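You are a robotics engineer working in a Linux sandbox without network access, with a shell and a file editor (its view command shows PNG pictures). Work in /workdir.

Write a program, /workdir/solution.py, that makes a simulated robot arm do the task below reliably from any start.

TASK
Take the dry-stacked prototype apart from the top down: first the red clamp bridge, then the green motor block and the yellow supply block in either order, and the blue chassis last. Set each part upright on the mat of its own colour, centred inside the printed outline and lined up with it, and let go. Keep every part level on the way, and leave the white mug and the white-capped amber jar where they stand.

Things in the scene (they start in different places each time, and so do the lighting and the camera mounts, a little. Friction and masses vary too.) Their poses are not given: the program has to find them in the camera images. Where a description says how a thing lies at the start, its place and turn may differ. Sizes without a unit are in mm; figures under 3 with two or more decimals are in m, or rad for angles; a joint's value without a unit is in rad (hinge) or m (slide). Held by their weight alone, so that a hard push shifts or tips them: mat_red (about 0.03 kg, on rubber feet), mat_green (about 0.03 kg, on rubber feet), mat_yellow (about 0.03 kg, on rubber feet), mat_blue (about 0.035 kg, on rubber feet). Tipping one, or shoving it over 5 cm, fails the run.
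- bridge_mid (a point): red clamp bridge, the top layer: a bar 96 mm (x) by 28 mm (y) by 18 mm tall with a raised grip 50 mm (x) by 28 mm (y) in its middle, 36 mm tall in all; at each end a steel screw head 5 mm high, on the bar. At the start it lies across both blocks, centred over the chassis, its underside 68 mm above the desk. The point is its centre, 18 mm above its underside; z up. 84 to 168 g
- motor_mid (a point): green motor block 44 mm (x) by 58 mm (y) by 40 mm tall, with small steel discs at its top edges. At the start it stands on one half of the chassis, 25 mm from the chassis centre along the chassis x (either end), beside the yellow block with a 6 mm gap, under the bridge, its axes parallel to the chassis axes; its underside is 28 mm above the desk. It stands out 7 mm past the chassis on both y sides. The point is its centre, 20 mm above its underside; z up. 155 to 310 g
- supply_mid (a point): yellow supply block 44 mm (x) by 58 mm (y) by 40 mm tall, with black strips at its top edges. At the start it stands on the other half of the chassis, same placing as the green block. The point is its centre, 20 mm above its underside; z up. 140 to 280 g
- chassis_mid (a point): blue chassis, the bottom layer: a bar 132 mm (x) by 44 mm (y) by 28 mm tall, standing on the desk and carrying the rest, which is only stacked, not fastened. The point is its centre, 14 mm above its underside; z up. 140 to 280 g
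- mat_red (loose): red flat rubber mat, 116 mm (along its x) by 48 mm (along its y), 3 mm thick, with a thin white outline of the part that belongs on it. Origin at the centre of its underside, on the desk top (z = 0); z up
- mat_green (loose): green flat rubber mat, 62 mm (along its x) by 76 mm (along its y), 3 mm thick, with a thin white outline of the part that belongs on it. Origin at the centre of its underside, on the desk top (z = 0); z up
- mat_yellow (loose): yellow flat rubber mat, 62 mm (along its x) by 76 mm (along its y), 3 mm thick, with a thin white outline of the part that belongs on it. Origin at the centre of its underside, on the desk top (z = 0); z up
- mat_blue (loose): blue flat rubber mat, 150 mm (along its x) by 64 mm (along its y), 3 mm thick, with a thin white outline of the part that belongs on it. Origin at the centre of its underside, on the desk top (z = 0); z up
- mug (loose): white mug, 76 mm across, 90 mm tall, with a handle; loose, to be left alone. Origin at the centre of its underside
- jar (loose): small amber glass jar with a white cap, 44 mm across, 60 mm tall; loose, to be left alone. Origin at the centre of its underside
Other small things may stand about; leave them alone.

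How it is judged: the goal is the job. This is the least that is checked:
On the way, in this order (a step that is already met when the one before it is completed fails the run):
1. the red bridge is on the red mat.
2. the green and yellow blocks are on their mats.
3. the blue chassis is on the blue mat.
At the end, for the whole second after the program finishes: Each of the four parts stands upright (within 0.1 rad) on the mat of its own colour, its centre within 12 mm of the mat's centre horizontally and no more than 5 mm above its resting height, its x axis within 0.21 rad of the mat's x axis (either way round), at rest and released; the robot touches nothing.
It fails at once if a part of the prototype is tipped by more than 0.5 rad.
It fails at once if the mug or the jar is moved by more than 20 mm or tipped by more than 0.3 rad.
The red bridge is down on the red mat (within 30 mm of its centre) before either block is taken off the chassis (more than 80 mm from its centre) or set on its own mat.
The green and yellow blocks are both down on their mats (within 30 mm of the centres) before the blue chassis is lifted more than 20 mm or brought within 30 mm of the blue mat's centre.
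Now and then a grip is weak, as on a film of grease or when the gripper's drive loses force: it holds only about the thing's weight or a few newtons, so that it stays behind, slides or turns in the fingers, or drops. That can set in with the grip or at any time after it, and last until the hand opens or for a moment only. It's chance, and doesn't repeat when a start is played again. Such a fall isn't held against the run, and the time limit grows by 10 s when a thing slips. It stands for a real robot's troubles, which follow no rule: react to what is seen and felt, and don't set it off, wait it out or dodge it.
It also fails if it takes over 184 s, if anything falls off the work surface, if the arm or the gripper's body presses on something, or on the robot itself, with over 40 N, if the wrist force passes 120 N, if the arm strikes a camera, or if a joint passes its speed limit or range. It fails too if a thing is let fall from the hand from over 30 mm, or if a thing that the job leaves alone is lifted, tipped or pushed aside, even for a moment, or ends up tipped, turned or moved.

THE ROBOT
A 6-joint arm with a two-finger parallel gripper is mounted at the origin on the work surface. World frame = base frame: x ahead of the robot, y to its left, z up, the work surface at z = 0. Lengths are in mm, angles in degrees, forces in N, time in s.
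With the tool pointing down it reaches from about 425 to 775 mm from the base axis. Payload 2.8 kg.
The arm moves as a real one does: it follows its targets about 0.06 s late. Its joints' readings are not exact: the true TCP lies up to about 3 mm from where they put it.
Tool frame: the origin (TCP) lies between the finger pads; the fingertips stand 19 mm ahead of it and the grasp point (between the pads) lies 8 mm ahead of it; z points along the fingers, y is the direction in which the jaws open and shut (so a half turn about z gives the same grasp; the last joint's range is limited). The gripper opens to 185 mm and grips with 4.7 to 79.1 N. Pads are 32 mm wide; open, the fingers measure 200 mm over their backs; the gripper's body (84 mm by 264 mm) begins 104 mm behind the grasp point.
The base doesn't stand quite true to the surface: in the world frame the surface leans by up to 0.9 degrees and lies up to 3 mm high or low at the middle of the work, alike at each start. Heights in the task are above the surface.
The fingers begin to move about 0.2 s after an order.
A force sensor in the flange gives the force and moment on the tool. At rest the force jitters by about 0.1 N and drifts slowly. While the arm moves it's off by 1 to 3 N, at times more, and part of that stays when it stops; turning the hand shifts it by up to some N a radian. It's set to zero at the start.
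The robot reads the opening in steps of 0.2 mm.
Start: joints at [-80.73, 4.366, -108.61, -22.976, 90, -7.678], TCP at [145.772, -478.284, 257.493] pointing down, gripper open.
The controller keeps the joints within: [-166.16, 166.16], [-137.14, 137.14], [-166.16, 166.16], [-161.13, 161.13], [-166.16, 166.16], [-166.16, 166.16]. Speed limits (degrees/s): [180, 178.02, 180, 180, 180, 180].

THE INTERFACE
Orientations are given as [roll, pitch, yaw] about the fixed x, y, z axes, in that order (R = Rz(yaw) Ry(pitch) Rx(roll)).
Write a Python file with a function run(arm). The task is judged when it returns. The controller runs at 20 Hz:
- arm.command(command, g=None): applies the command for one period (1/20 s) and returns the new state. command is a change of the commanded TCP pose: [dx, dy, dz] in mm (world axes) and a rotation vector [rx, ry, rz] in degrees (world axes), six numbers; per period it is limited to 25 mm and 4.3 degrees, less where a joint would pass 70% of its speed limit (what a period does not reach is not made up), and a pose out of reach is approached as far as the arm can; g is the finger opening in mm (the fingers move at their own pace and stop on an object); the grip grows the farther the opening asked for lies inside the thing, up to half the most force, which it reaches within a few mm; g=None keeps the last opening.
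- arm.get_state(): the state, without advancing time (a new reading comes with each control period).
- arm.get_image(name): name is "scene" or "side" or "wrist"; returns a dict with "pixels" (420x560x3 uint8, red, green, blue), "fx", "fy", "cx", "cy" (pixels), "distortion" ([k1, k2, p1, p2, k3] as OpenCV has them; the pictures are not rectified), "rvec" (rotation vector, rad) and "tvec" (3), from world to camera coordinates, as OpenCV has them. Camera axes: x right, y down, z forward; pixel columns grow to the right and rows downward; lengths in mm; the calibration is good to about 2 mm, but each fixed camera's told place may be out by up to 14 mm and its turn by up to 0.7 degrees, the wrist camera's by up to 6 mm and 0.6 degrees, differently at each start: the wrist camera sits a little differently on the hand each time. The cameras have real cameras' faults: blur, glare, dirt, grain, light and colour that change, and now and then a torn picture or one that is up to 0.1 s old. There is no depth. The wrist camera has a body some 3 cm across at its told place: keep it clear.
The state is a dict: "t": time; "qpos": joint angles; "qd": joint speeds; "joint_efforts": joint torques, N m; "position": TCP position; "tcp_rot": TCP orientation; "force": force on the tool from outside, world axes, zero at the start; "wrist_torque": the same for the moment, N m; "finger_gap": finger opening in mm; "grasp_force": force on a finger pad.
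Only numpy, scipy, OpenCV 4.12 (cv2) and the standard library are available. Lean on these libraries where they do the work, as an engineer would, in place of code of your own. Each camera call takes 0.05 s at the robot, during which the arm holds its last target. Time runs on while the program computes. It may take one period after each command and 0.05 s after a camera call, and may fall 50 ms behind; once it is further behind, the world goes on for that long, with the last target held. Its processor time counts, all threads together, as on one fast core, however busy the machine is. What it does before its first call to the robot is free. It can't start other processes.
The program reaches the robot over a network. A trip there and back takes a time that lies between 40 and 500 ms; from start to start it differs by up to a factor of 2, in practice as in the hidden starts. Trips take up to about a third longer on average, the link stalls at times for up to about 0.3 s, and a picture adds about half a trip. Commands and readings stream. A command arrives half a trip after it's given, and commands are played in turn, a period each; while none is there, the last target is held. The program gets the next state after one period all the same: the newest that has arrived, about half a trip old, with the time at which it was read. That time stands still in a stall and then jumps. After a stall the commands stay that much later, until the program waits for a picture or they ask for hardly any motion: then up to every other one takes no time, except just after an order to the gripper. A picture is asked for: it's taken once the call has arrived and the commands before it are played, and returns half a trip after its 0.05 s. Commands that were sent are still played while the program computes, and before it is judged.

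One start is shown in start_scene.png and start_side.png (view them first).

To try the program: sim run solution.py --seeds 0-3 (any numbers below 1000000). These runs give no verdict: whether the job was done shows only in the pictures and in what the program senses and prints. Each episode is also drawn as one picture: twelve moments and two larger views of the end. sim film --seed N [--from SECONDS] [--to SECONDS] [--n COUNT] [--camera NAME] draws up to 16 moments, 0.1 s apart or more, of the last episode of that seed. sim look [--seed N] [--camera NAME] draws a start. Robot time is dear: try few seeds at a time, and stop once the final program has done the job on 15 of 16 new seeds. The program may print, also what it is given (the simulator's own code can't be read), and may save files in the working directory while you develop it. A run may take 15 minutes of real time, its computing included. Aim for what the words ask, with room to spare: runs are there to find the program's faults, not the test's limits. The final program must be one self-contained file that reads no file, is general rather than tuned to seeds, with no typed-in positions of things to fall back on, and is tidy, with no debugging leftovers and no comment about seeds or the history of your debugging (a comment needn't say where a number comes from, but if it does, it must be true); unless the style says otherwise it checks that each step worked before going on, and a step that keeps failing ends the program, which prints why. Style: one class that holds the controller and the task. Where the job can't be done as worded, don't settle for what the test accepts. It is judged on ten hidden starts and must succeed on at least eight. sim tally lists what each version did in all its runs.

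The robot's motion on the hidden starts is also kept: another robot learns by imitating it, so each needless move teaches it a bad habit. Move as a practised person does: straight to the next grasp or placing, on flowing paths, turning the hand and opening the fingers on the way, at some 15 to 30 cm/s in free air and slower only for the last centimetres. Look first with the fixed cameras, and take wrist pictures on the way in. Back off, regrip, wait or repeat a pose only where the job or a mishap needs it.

View /workdir/start_scene.png

View /workdir/start_side.png

```bash
cd /workdir; ls -la; sim --help; sim run --help; sim look --help; nproc; python3 -V
```

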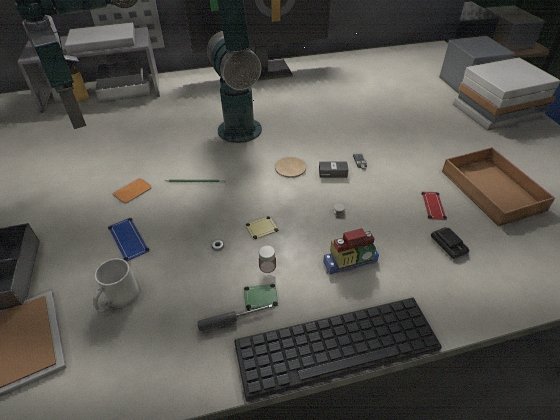

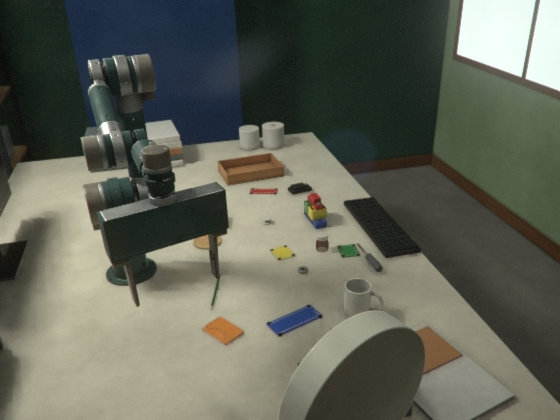

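```text
total 708
drwxr-xr-x  3 agent agent   4096 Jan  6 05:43 .
drwxr-xr-x 23 root  root    4096 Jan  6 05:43 ..
drwxr-xr-x  2 agent agent   4096 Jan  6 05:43 pics
-rw-r--r--  1 agent agent 398969 Jan  1  1970 start_scene.png
-rw-r--r--  1 agent agent 309911 Jan  1  1970 start_side.png
usage: sim [-h] {run,look,film,tally} ...

positional arguments:
  {run,look,film,tally}

options:
  -h, --help            show this help message and exit
usage: sim run [-h] [--seeds SEEDS] [--film] program

positional arguments:
  program

options:
  -h, --help     show this help message and exit
  --seeds SEEDS
  --film
usage: sim look [-h] [--seed SEED] [--camera CAMERA]

options:
  -h, --help       show this help message and exit
  --seed SEED
  --camera CAMERA
4
Python 3.13.15
```

```bash
cd /workdir; for s in 1 2 3; do sim look --seed $s; done; sim look --seed 1 --camera wrist; ls -la pics; sim tally
```

```text
picture: /workdir/pics/look_1.png
picture: /workdir/pics/look_2.png
picture: /workdir/pics/look_3.png
picture: /workdir/pics/look_4.png
total 1116
drwxr-xr-x 2 agent agent   4096 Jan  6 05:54 .
drwxr-xr-x 3 agent agent   4096 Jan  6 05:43 ..
-rw-r--r-- 1 agent agent 311256 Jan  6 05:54 look_1.png
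-rw-r--r-- 1 agent agent 302659 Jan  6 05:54 look_2.png
-rw-r--r-- 1 agent agent 303018 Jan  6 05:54 look_3.png
-rw-r--r-- 1 agent agent 216212 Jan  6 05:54 look_4.png
no runs yet
```

```bash
cd /workdir; python3 -c "
import cv2,numpy as np
I=[cv2.imread(f'pics/look_{i}.png') for i in (1,2,3,4)]
print([i.shape for i in I])
cv2.imwrite('m.png',np.vstack([np.hstack(I[:2]),np.hstack(I[2:])]))"
```

View /workdir/m.png

```text
[(420, 560, 3), (420, 560, 3), (420, 560, 3), (420, 560, 3)]
```

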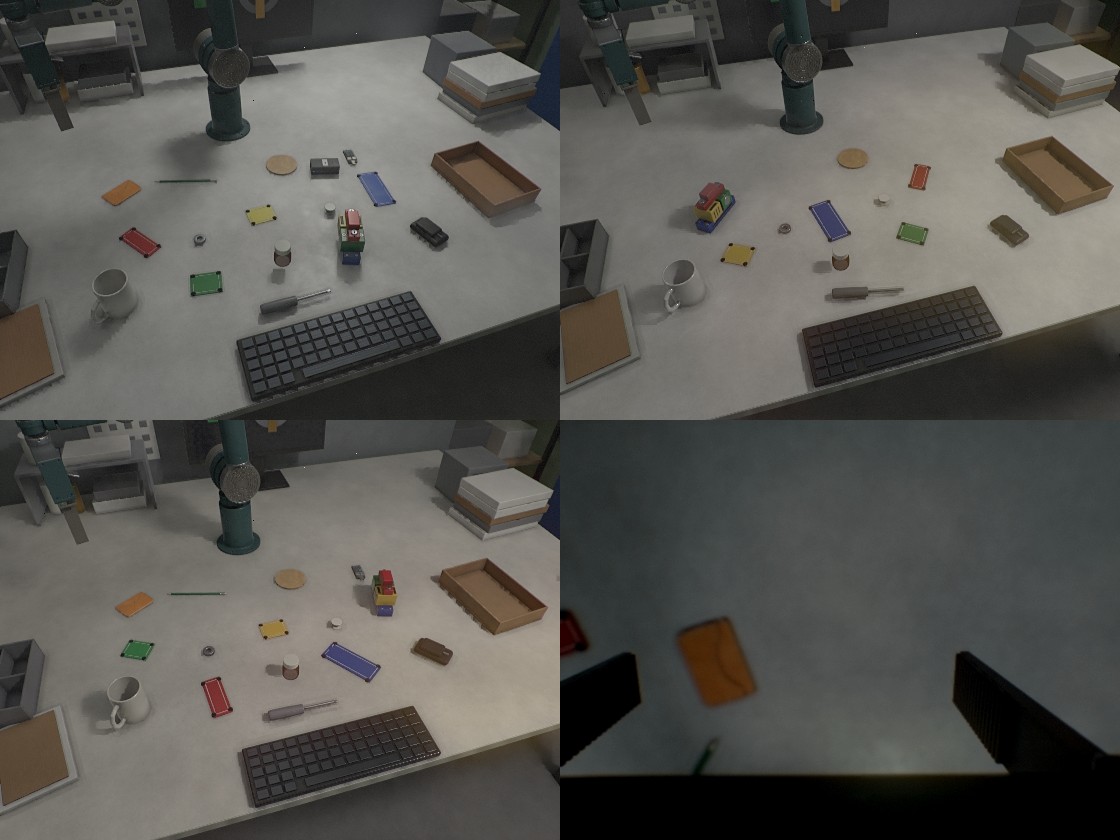

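```bash
cd /workdir; mkdir -p data; cat > probe0.py <<'E'
import pickle,os,numpy as np
def run(arm):
    s=arm.get_state(); print(s)
    d={'state':s}
    for n in ('scene','side','wrist','scene','side'):
        im=arm.get_image(n); d.setdefault(n,[]).append(im)
        print(n,arm.get_state()['t'],{k:np.round(v,3).tolist() for k,v in im.items() if k!='pixels'})
    pickle.dump(d,open('data/start_%d.pkl'%int(abs(im['tvec'][0])*1000),'wb'))
    print('saved',int(abs(im['tvec'][0])*1000))
E
sim run probe0.py --seeds 0-7 | cut -c1-700; ls data
```

```text
seed 0: ran (2.56 s)
  peaks (forces smoothed over 0.04 s; joint_speed as a share of its limit): {'wrist_N': 0.03, 'joint_speed': 0.0}
  printed:
    {'t': 0.0, 'qpos': array([ -80.73048712,    4.39729264, -108.6583347 ,  -22.94542229,
             90.00001595,   -7.6785276 ]), 'qd': array([ 0.09175325, -0.0455739 , -0.24117309, -0.05385219, -0.13474816,
           -0.01327806]), 'joint_efforts': array([ 1.79886727e-01, -2.78220763e+01,  1.80191678e+01, -5.39291587e+00,
            1.08104843e-02,  1.64407515e-03]), 'position': array([ 145.69224295, -477.83885653,  256.714937  ]), 'tcp_rot': array([-1.79985259e+02,  1.09214750e-01, -7.30519455e+01]), 'force': array([0., 0., 0.]), 'wrist_torque': array([-4.07764706e-05, -5.73737968e-04,  3.47060064e-04]), 'grasp_force': 0.0, 'finger_gap': 184.62}
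    scene 0.175 {'fx': 405.224, 'fy': 405.049, 'cx': 279.681, 'cy': 214.365, 'distortion': [-0.007, -0.053, -0.001, 0.0, 0.036], 'rvec': [1.963, 1.493, -0.599], 'tvec': [-161.351, -313.212, 1471.003]}
    side 0.4167 {'fx': 528.033, 'fy': 528.033, 'cx': 295.25, 'cy': 222.683, 'distortion': [-0.01, 0.0, 0.0, 0.0, 0.0], 'rvec': [2.064, -0.25, 0.144], 'tvec': [-529.942, 133.259, 1702.227]}
    wrist 0.6417 {'fx': 378.152, 'fy': 380.018, 'cx': 279.5, 'cy': 209.5, 'distortion': [-0.048, 0.06, 0.0, 0.0, 0.0], 'rvec': [-0.453, 3.054, 0.354], 'tvec': [-22.628, 456.213, 566.581]}
    scene 0.9417 {'fx': 405.224, 'fy': 405.049, 'cx': 279.681, 'cy': 214.365, 'distortion': [-0.007, -0.053, -0.001, 0.0, 0.036], 'rvec': [1.963, 1.493, -0.599], 'tvec': [-161.351, -313.212, 1471.003]}
    side 1.2 {'fx': 528.033, 'fy': 528.033, 'cx': 295.25, 'cy': 222.683, 'distortion': [-0.01, 0.0, 0.0, 0.0, 0.0], 'rvec': [2.064, -0.25, 0.144], 'tvec': [-529.942, 133.259, 1702.227]}
    saved 529941
seed 1: ran (2.5 s)
  peaks (forces smoothed over 0.04 s; joint_speed as a share of its limit): {'wrist_N': 0.03, 'joint_speed': 0.0}
  printed:
    {'t': 0.0, 'qpos': array([ -80.73007145,    4.39767358, -108.65891439,  -22.94583604,
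             90.00013337,   -7.67742812]), 'qd': array([-0.03207877,  0.04171904, -0.21476185,  0.0132229 ,  0.20983772,
            0.14296952]), 'joint_efforts': array([ 1.80742415e-01, -2.78272507e+01,  1.80211208e+01, -5.39232987e+00,
            1.51708789e-02,  3.74027625e-03]), 'position': array([ 145.69593053, -477.83583705,  256.70844863]), 'tcp_rot': array([-1.79985072e+02,  1.09741322e-01, -7.30526292e+01]), 'force': array([0., 0., 0.]), 'wrist_torque': array([0.00664995, 0.00443304, 0.00250577]), 'grasp_force': 0.0, 'finger_gap': 184.62}
    scene 0.175 {'fx': 405.224, 'fy': 405.049, 'cx': 279.681, 'cy': 214.365, 'distortion': [-0.007, -0.053, -0.001, 0.0, 0.036], 'rvec': [1.964, 1.446, -0.597], 'tvec': [-186.633, -316.302, 1449.045]}
    side 0.375 {'fx': 528.033, 'fy': 528.033, 'cx': 295.25, 'cy': 222.683, 'distortion': [-0.01, 0.0, 0.0, 0.0, 0.0], 'rvec': [2.071, -0.291, 0.126], 'tvec': [-529.371, 149.184, 1697.552]}
    wrist 0.6667 {'fx': 378.152, 'fy': 380.018, 'cx': 279.5, 'cy': 209.5, 'distortion': [-0.048, 0.06, 0.0, 0.0, 0.0], 'rvec': [-0.453, 3.054, 0.354], 'tvec': [-22.626, 456.216, 566.574]}
    scene 0.9 {'fx': 405.224, 'fy': 405.049, 'cx': 279.681, 'cy': 214.365, 'distortion': [-0.007, -0.053, -0.001, 0.0, 0.036], 'rvec': [1.964, 1.446, -0.597], 'tvec': [-186.633, -316.302, 1449.045]}
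    side 1.1333 {'fx': 528.033, 'fy': 528.033, 'cx': 295.25, 'cy': 222.683, 'distortion': [-0.01, 0.0, 0.0, 0.0, 0.0], 'rvec': [2.071, -0.291, 0.126], 'tvec': [-529.371, 149.184, 1697.552]}
    saved 529370
seed 2: ran (2.81 s)
  peaks (forces smoothed over 0.04 s; joint_speed as a share of its limit): {'wrist_N': 0.03, 'joint_speed': 0.0}
  printed:
    {'t': 0.0, 'qpos': array([ -80.72951195,    4.39768781, -108.65864705,  -22.94546105,
             89.99968113,   -7.67709464]), 'qd': array([-0.0544096 , -0.07008406,  0.05202777,  0.08528502,  0.12306945,
           -0.1449501 ]), 'joint_efforts': array([ 1.79900902e-01, -2.78307289e+01,  1.80190136e+01, -5.39299454e+00,
            1.11685311e-02, -2.77667965e-03]), 'position': array([ 145.69856852, -477.83476044,  256.7091191 ]), 'tcp_rot': array([-1.79985504e+02,  1.09922609e-01, -7.30524031e+01]), 'force': array([0., 0., 0.]), 'wrist_torque': array([-0.00010208,  0.00096609,  0.00072852]), 'grasp_force': 0.0, 'finger_gap': 184.62}
    scene 0.2667 {'fx': 405.224, 'fy': 405.049, 'cx': 279.681, 'cy': 214.365, 'distortion': [-0.007, -0.053, -0.001, 0.0, 0.036], 'rvec': [1.965, 1.5, -0.624], 'tvec': [-149.853, -334.721, 1467.473]}
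    side 0.5417 {'fx': 528.033, 'fy': 528.033, 'cx': 295.25, 'cy': 222.683, 'distortion': [-0.01, 0.0, 0.0, 0.0, 0.0], 'rvec': [2.083, -0.255, 0.163], 'tvec': [-550.748, 140.529, 1696.574]}
    wrist 0.825 {'fx': 378.152, 'fy': 380.018, 'cx': 279.5, 'cy': 209.5, 'distortion': [-0.048, 0.06, 0.0, 0.0, 0.0], 'rvec': [-0.453, 3.054, 0.354], 'tvec': [-22.628, 456.225, 566.569]}
    scene 1.1417 {'fx': 405.224, 'fy': 405.049, 'cx': 279.681, 'cy': 214.365, 'distortion': [-0.007, -0.053, -0.001, 0.0, 0.036], 'rvec': [1.965, 1.5, -0.624], 'tvec': [-149.853, -334.721, 1467.473]}
    side 1.4167 {'fx': 528.033, 'fy': 528.033, 'cx': 295.25, 'cy': 222.683, 'distortion': [-0.01, 0.0, 0.0, 0.0, 0.0], 'rvec': [2.083, -0.255, 0.163], 'tvec': [-550.748, 140.529, 1696.574]}
    saved 550748
seed 3: ran (2.43 s)
  peaks (forces smoothed over 0.04 s; joint_speed as a share of its limit): {'wrist_N': 0.03, 'joint_speed': 0.0}
  printed:
    {'t': 0.0, 'qpos': array([ -80.72991511,    4.39761302, -108.65906222,  -22.94550829,
             90.00069282,   -7.67764715]), 'qd': array([-0.08389991,  0.09962367, -0.04224935,  0.12093101, -0.02081088,
           -0.10289787]), 'joint_efforts': array([ 1.76598296e-01, -2.78365727e+01,  1.80181247e+01, -5.38856760e+00,
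            1.30305702e-02, -5.00165187e-04]), 'position': array([ 145.69935313, -477.83262131,  256.70655493]), 'tcp_rot': array([-1.79984462e+02,  1.10077820e-01, -7.30522537e+01]), 'force': array([0., 0., 0.]), 'wrist_torque': array([-0.00523514,  0.00081997,  0.00399088]), 'grasp_force': 0.0, 'finger_gap': 184.62}
    scene 0.1667 {'fx': 405.224, 'fy': 405.049, 'cx': 279.681, 'cy': 214.365, 'distortion': [-0.007, -0.053, -0.001, 0.0, 0.036], 'rvec': [1.971, 1.494, -0.616], 'tvec': [-148.371, -341.584, 1470.303]}
    side 0.3667 {'fx': 528.033, 'fy': 528.033, 'cx': 295.25, 'cy': 222.683, 'distortion': [-0.01, 0.0, 0.0, 0.0, 0.0], 'rvec': [2.075, -0.257, 0.163], 'tvec': [-531.011, 127.654, 1674.778]}
    wrist 0.625 {'fx': 378.152, 'fy': 380.018, 'cx': 279.5, 'cy': 209.5, 'distortion': [-0.048, 0.06, 0.0, 0.0, 0.0], 'rvec': [-0.453, 3.054, 0.354], 'tvec': [-22.628, 456.218, 566.577]}
    scene 0.8417 {'fx': 405.224, 'fy': 405.049, 'cx': 279.681, 'cy': 214.365, 'distortion': [-0.007, -0.053, -0.001, 0.0, 0.036], 'rvec': [1.971, 1.494, -0.616], 'tvec': [-148.371, -341.584, 1470.303]}
    side 1.0583 {'fx': 528.033, 'fy': 528.033, 'cx': 295.25, 'cy': 222.683, 'distortion': [-0.01, 0.0, 0.0, 0.0, 0.0], 'rvec': [2.075, -0.257, 0.163], 'tvec': [-531.011, 127.654, 1674.778]}
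    saved 531010
seed 4: ran (2.53 s)
  peaks (forces smoothed over 0.04 s; joint_speed as a share of its limit): {'wrist_N': 0.03, 'joint_speed': 0.0}
  printed:
    {'t': 0.0, 'qpos': array([ -80.72997349,    4.39769108, -108.65876442,  -22.94517499,
             90.00022008,   -7.67767548]), 'qd': array([-0.01736406,  0.05255631, -0.11278083, -0.05925606, -0.06808557,
            0.02931809]), 'joint_efforts': array([ 1.79212748e-01, -2.78337905e+01,  1.80181070e+01, -5.39142973e+00,
            7.63964213e-03, -2.09359522e-03]), 'position': array([ 145.69680715, -477.83350477,  256.7070762 ]), 'tcp_rot': array([-1.79984915e+02,  1.10253526e-01, -7.30522837e+01]), 'force': array([0., 0., 0.]), 'wrist_torque': array([ 0.00092867, -0.00173693,  0.00812796]), 'grasp_force': 0.0, 'finger_gap': 184.62}
    scene 0.2 {'fx': 405.224, 'fy': 405.049, 'cx': 279.681, 'cy': 214.365, 'distortion': [-0.007, -0.053, -0.001, 0.0, 0.036], 'rvec': [1.948, 1.475, -0.638], 'tvec': [-167.722, -283.379, 1478.777]}
    side 0.4583 {'fx': 528.033, 'fy': 528.033, 'cx': 295.25, 'cy': 222.683, 'distortion': [-0.01, 0.0, 0.0, 0.0, 0.0], 'rvec': [2.074, -0.228, 0.121], 'tvec': [-505.581, 133.881, 1742.146]}
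    wrist 0.6833 {'fx': 378.152, 'fy': 380.018, 'cx': 279.5, 'cy': 209.5, 'distortion': [-0.048, 0.06, 0.0, 0.0, 0.0], 'rvec': [-0.453, 3.054, 0.354], 'tvec': [-22.624, 456.213, 566.572]}
    scene 0.9083 {'fx': 405.224, 'fy': 405.049, 'cx': 279.681, 'cy': 214.365, 'distortion': [-0.007, -0.053, -0.001, 0.0, 0.036], 'rvec': [1.948, 1.475, -0.638], 'tvec': [-167.722, -283.379, 1478.777]}
    side 1.1583 {'fx': 528.033, 'fy': 528.033, 'cx': 295.25, 'cy': 222.683, 'distortion': [-0.01, 0.0, 0.0, 0.0, 0.0], 'rvec': [2.074, -0.228, 0.121], 'tvec': [-505.581, 133.881, 1742.146]}
    saved 505581
seed 5: ran (2.6 s)
  peaks (forces smoothed over 0.04 s; joint_speed as a share of its limit): {'wrist_N': 0.03, 'joint_speed': 0.0}
  printed:
    {'t': 0.0, 'qpos': array([ -80.72988379,    4.39725033, -108.65887251,  -22.94614218,
             90.00029905,   -7.67819778]), 'qd': array([ 0.05086609,  0.19914016, -0.14914854, -0.13915163,  0.06975453,
           -0.01609359]), 'joint_efforts': array([ 1.79603056e-01, -2.78410226e+01,  1.80141547e+01, -5.38961102e+00,
            6.58057648e-03,  1.90277635e-03]), 'position': array([ 145.69851578, -477.83693191,  256.71357906]), 'tcp_rot': array([-1.79985009e+02,  1.08954628e-01, -7.30516720e+01]), 'force': array([0., 0., 0.]), 'wrist_torque': array([-0.00782228, -0.00275118, -0.00066735]), 'grasp_force': 0.0, 'finger_gap': 184.62}
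    scene 0.1167 {'fx': 405.224, 'fy': 405.049, 'cx': 279.681, 'cy': 214.365, 'distortion': [-0.007, -0.053, -0.001, 0.0, 0.036], 'rvec': [1.955, 1.496, -0.603], 'tvec': [-150.989, -327.379, 1468.497]}
    side 0.5167 {'fx': 528.033, 'fy': 528.033, 'cx': 295.25, 'cy': 222.683, 'distortion': [-0.01, 0.0, 0.0, 0.0, 0.0], 'rvec': [2.054, -0.285, 0.132], 'tvec': [-511.775, 181.14, 1706.94]}
    wrist 0.75 {'fx': 378.152, 'fy': 380.018, 'cx': 279.5, 'cy': 209.5, 'distortion': [-0.048, 0.06, 0.0, 0.0, 0.0], 'rvec': [-0.453, 3.054, 0.354], 'tvec': [-22.629, 456.224, 566.574]}
    scene 0.9917 {'fx': 405.224, 'fy': 405.049, 'cx': 279.681, 'cy': 214.365, 'distortion': [-0.007, -0.053, -0.001, 0.0, 0.036], 'rvec': [1.955, 1.496, -0.603], 'tvec': [-150.989, -327.379, 1468.497]}
    side 1.2083 {'fx': 528.033, 'fy': 528.033, 'cx': 295.25, 'cy': 222.683, 'distortion': [-0.01, 0.0, 0.0, 0.0, 0.0], 'rvec': [2.054, -0.285, 0.132], 'tvec': [-511.775, 181.14, 1706.94]}
    saved 511774
seed 6: ran (2.59 s)
  peaks (forces smoothed over 0.04 s; joint_speed as a share of its limit): {'wrist_N': 0.03, 'joint_speed': 0.0}
  printed:
    {'t': 0.0, 'qpos': array([ -80.73052446,    4.39718206, -108.65888752,  -22.94568661,
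             89.99954299,   -7.67716639]), 'qd': array([-0.09459815,  0.16454226, -0.04865417, -0.07339516, -0.04280384,
            0.04267752]), 'joint_efforts': array([ 1.77985737e-01, -2.78342070e+01,  1.80187525e+01, -5.38773191e+00,
            1.49449256e-02,  1.83016221e-03]), 'position': array([ 145.68942954, -477.83697893,  256.7123623 ]), 'tcp_rot': array([-1.79985707e+02,  1.09454600e-01, -7.30533440e+01]), 'force': array([0., 0., 0.]), 'wrist_torque': array([ 0.00096751, -0.00523479,  0.00360958]), 'grasp_force': 0.0, 'finger_gap': 184.62}
    scene 0.1667 {'fx': 405.224, 'fy': 405.049, 'cx': 279.681, 'cy': 214.365, 'distortion': [-0.007, -0.053, -0.001, 0.0, 0.036], 'rvec': [1.974, 1.478, -0.598], 'tvec': [-176.644, -319.399, 1465.825]}
    side 0.4083 {'fx': 528.033, 'fy': 528.033, 'cx': 295.25, 'cy': 222.683, 'distortion': [-0.01, 0.0, 0.0, 0.0, 0.0], 'rvec': [2.066, -0.217, 0.168], 'tvec': [-534.286, 140.063, 1703.634]}
    wrist 0.6333 {'fx': 378.152, 'fy': 380.018, 'cx': 279.5, 'cy': 209.5, 'distortion': [-0.048, 0.06, 0.0, 0.0, 0.0], 'rvec': [-0.453, 3.054, 0.354], 'tvec': [-22.627, 456.216, 566.575]}
    scene 0.85 {'fx': 405.224, 'fy': 405.049, 'cx': 279.681, 'cy': 214.365, 'distortion': [-0.007, -0.053, -0.001, 0.0, 0.036], 'rvec': [1.974, 1.478, -0.598], 'tvec': [-176.644, -319.399, 1465.825]}
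    side 1.2333 {'fx': 528.033, 'fy': 528.033, 'cx': 295.25, 'cy': 222.683, 'distortion': [-0.01, 0.0, 0.0, 0.0, 0.0], 'rvec': [2.066, -0.217, 0.168], 'tvec': [-534.286, 140.063, 1703.634]}
    saved 534286
seed 7: ran (2.38 s)
  peaks (forces smoothed over 0.04 s; joint_speed as a share of its limit): {'wrist_N': 0.03, 'joint_speed': 0.0}
  printed:
    {'t': 0.0, 'qpos': array([ -80.73037214,    4.39770526, -108.65897609,  -22.94630181,
             90.00022343,   -7.67806317]), 'qd': array([-0.06920031,  0.01691672, -0.05238485,  0.03680252,  0.16304888,
           -0.11678819]), 'joint_efforts': array([ 1.79110287e-01, -2.78297581e+01,  1.80155542e+01, -5.38396877e+00,
            8.14500724e-03, -5.42184849e-03]), 'position': array([ 145.69410422, -477.83823345,  256.70939382]), 'tcp_rot': array([-1.79985031e+02,  1.09360074e-01, -7.30522949e+01]), 'force': array([0., 0., 0.]), 'wrist_torque': array([ 0.00616881, -0.00215019, -0.00569569]), 'grasp_force': 0.0, 'finger_gap': 184.62}
    scene 0.1583 {'fx': 405.224, 'fy': 405.049, 'cx': 279.681, 'cy': 214.365, 'distortion': [-0.007, -0.053, -0.001, 0.0, 0.036], 'rvec': [1.989, 1.442, -0.621], 'tvec': [-170.344, -312.361, 1439.741]}
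    side 0.3833 {'fx': 528.033, 'fy': 528.033, 'cx': 295.25, 'cy': 222.683, 'distortion': [-0.01, 0.0, 0.0, 0.0, 0.0], 'rvec': [2.071, -0.278, 0.119], 'tvec': [-495.912, 148.223, 1723.013]}
    wrist 0.6 {'fx': 378.152, 'fy': 380.018, 'cx': 279.5, 'cy': 209.5, 'distortion': [-0.048, 0.06, 0.0, 0.0, 0.0], 'rvec': [-0.453, 3.054, 0.354], 'tvec': [-22.622, 456.215, 566.566]}
    scene 0.825 {'fx': 405.224, 'fy': 405.049, 'cx': 279.681, 'cy': 214.365, 'distortion': [-0.007, -0.053, -0.001, 0.0, 0.036], 'rvec': [1.989, 1.442, -0.621], 'tvec': [-170.344, -312.361, 1439.741]}
    side 1.0167 {'fx': 528.033, 'fy': 528.033, 'cx': 295.25, 'cy': 222.683, 'distortion': [-0.01, 0.0, 0.0, 0.0, 0.0], 'rvec': [2.071, -0.278, 0.119], 'tvec': [-495.912, 148.223, 1723.013]}
    saved 495911
8 run
start_495911.pkl
start_505581.pkl
start_511774.pkl
start_529370.pkl
start_529941.pkl
start_531010.pkl
start_534286.pkl
start_550748.pkl
```

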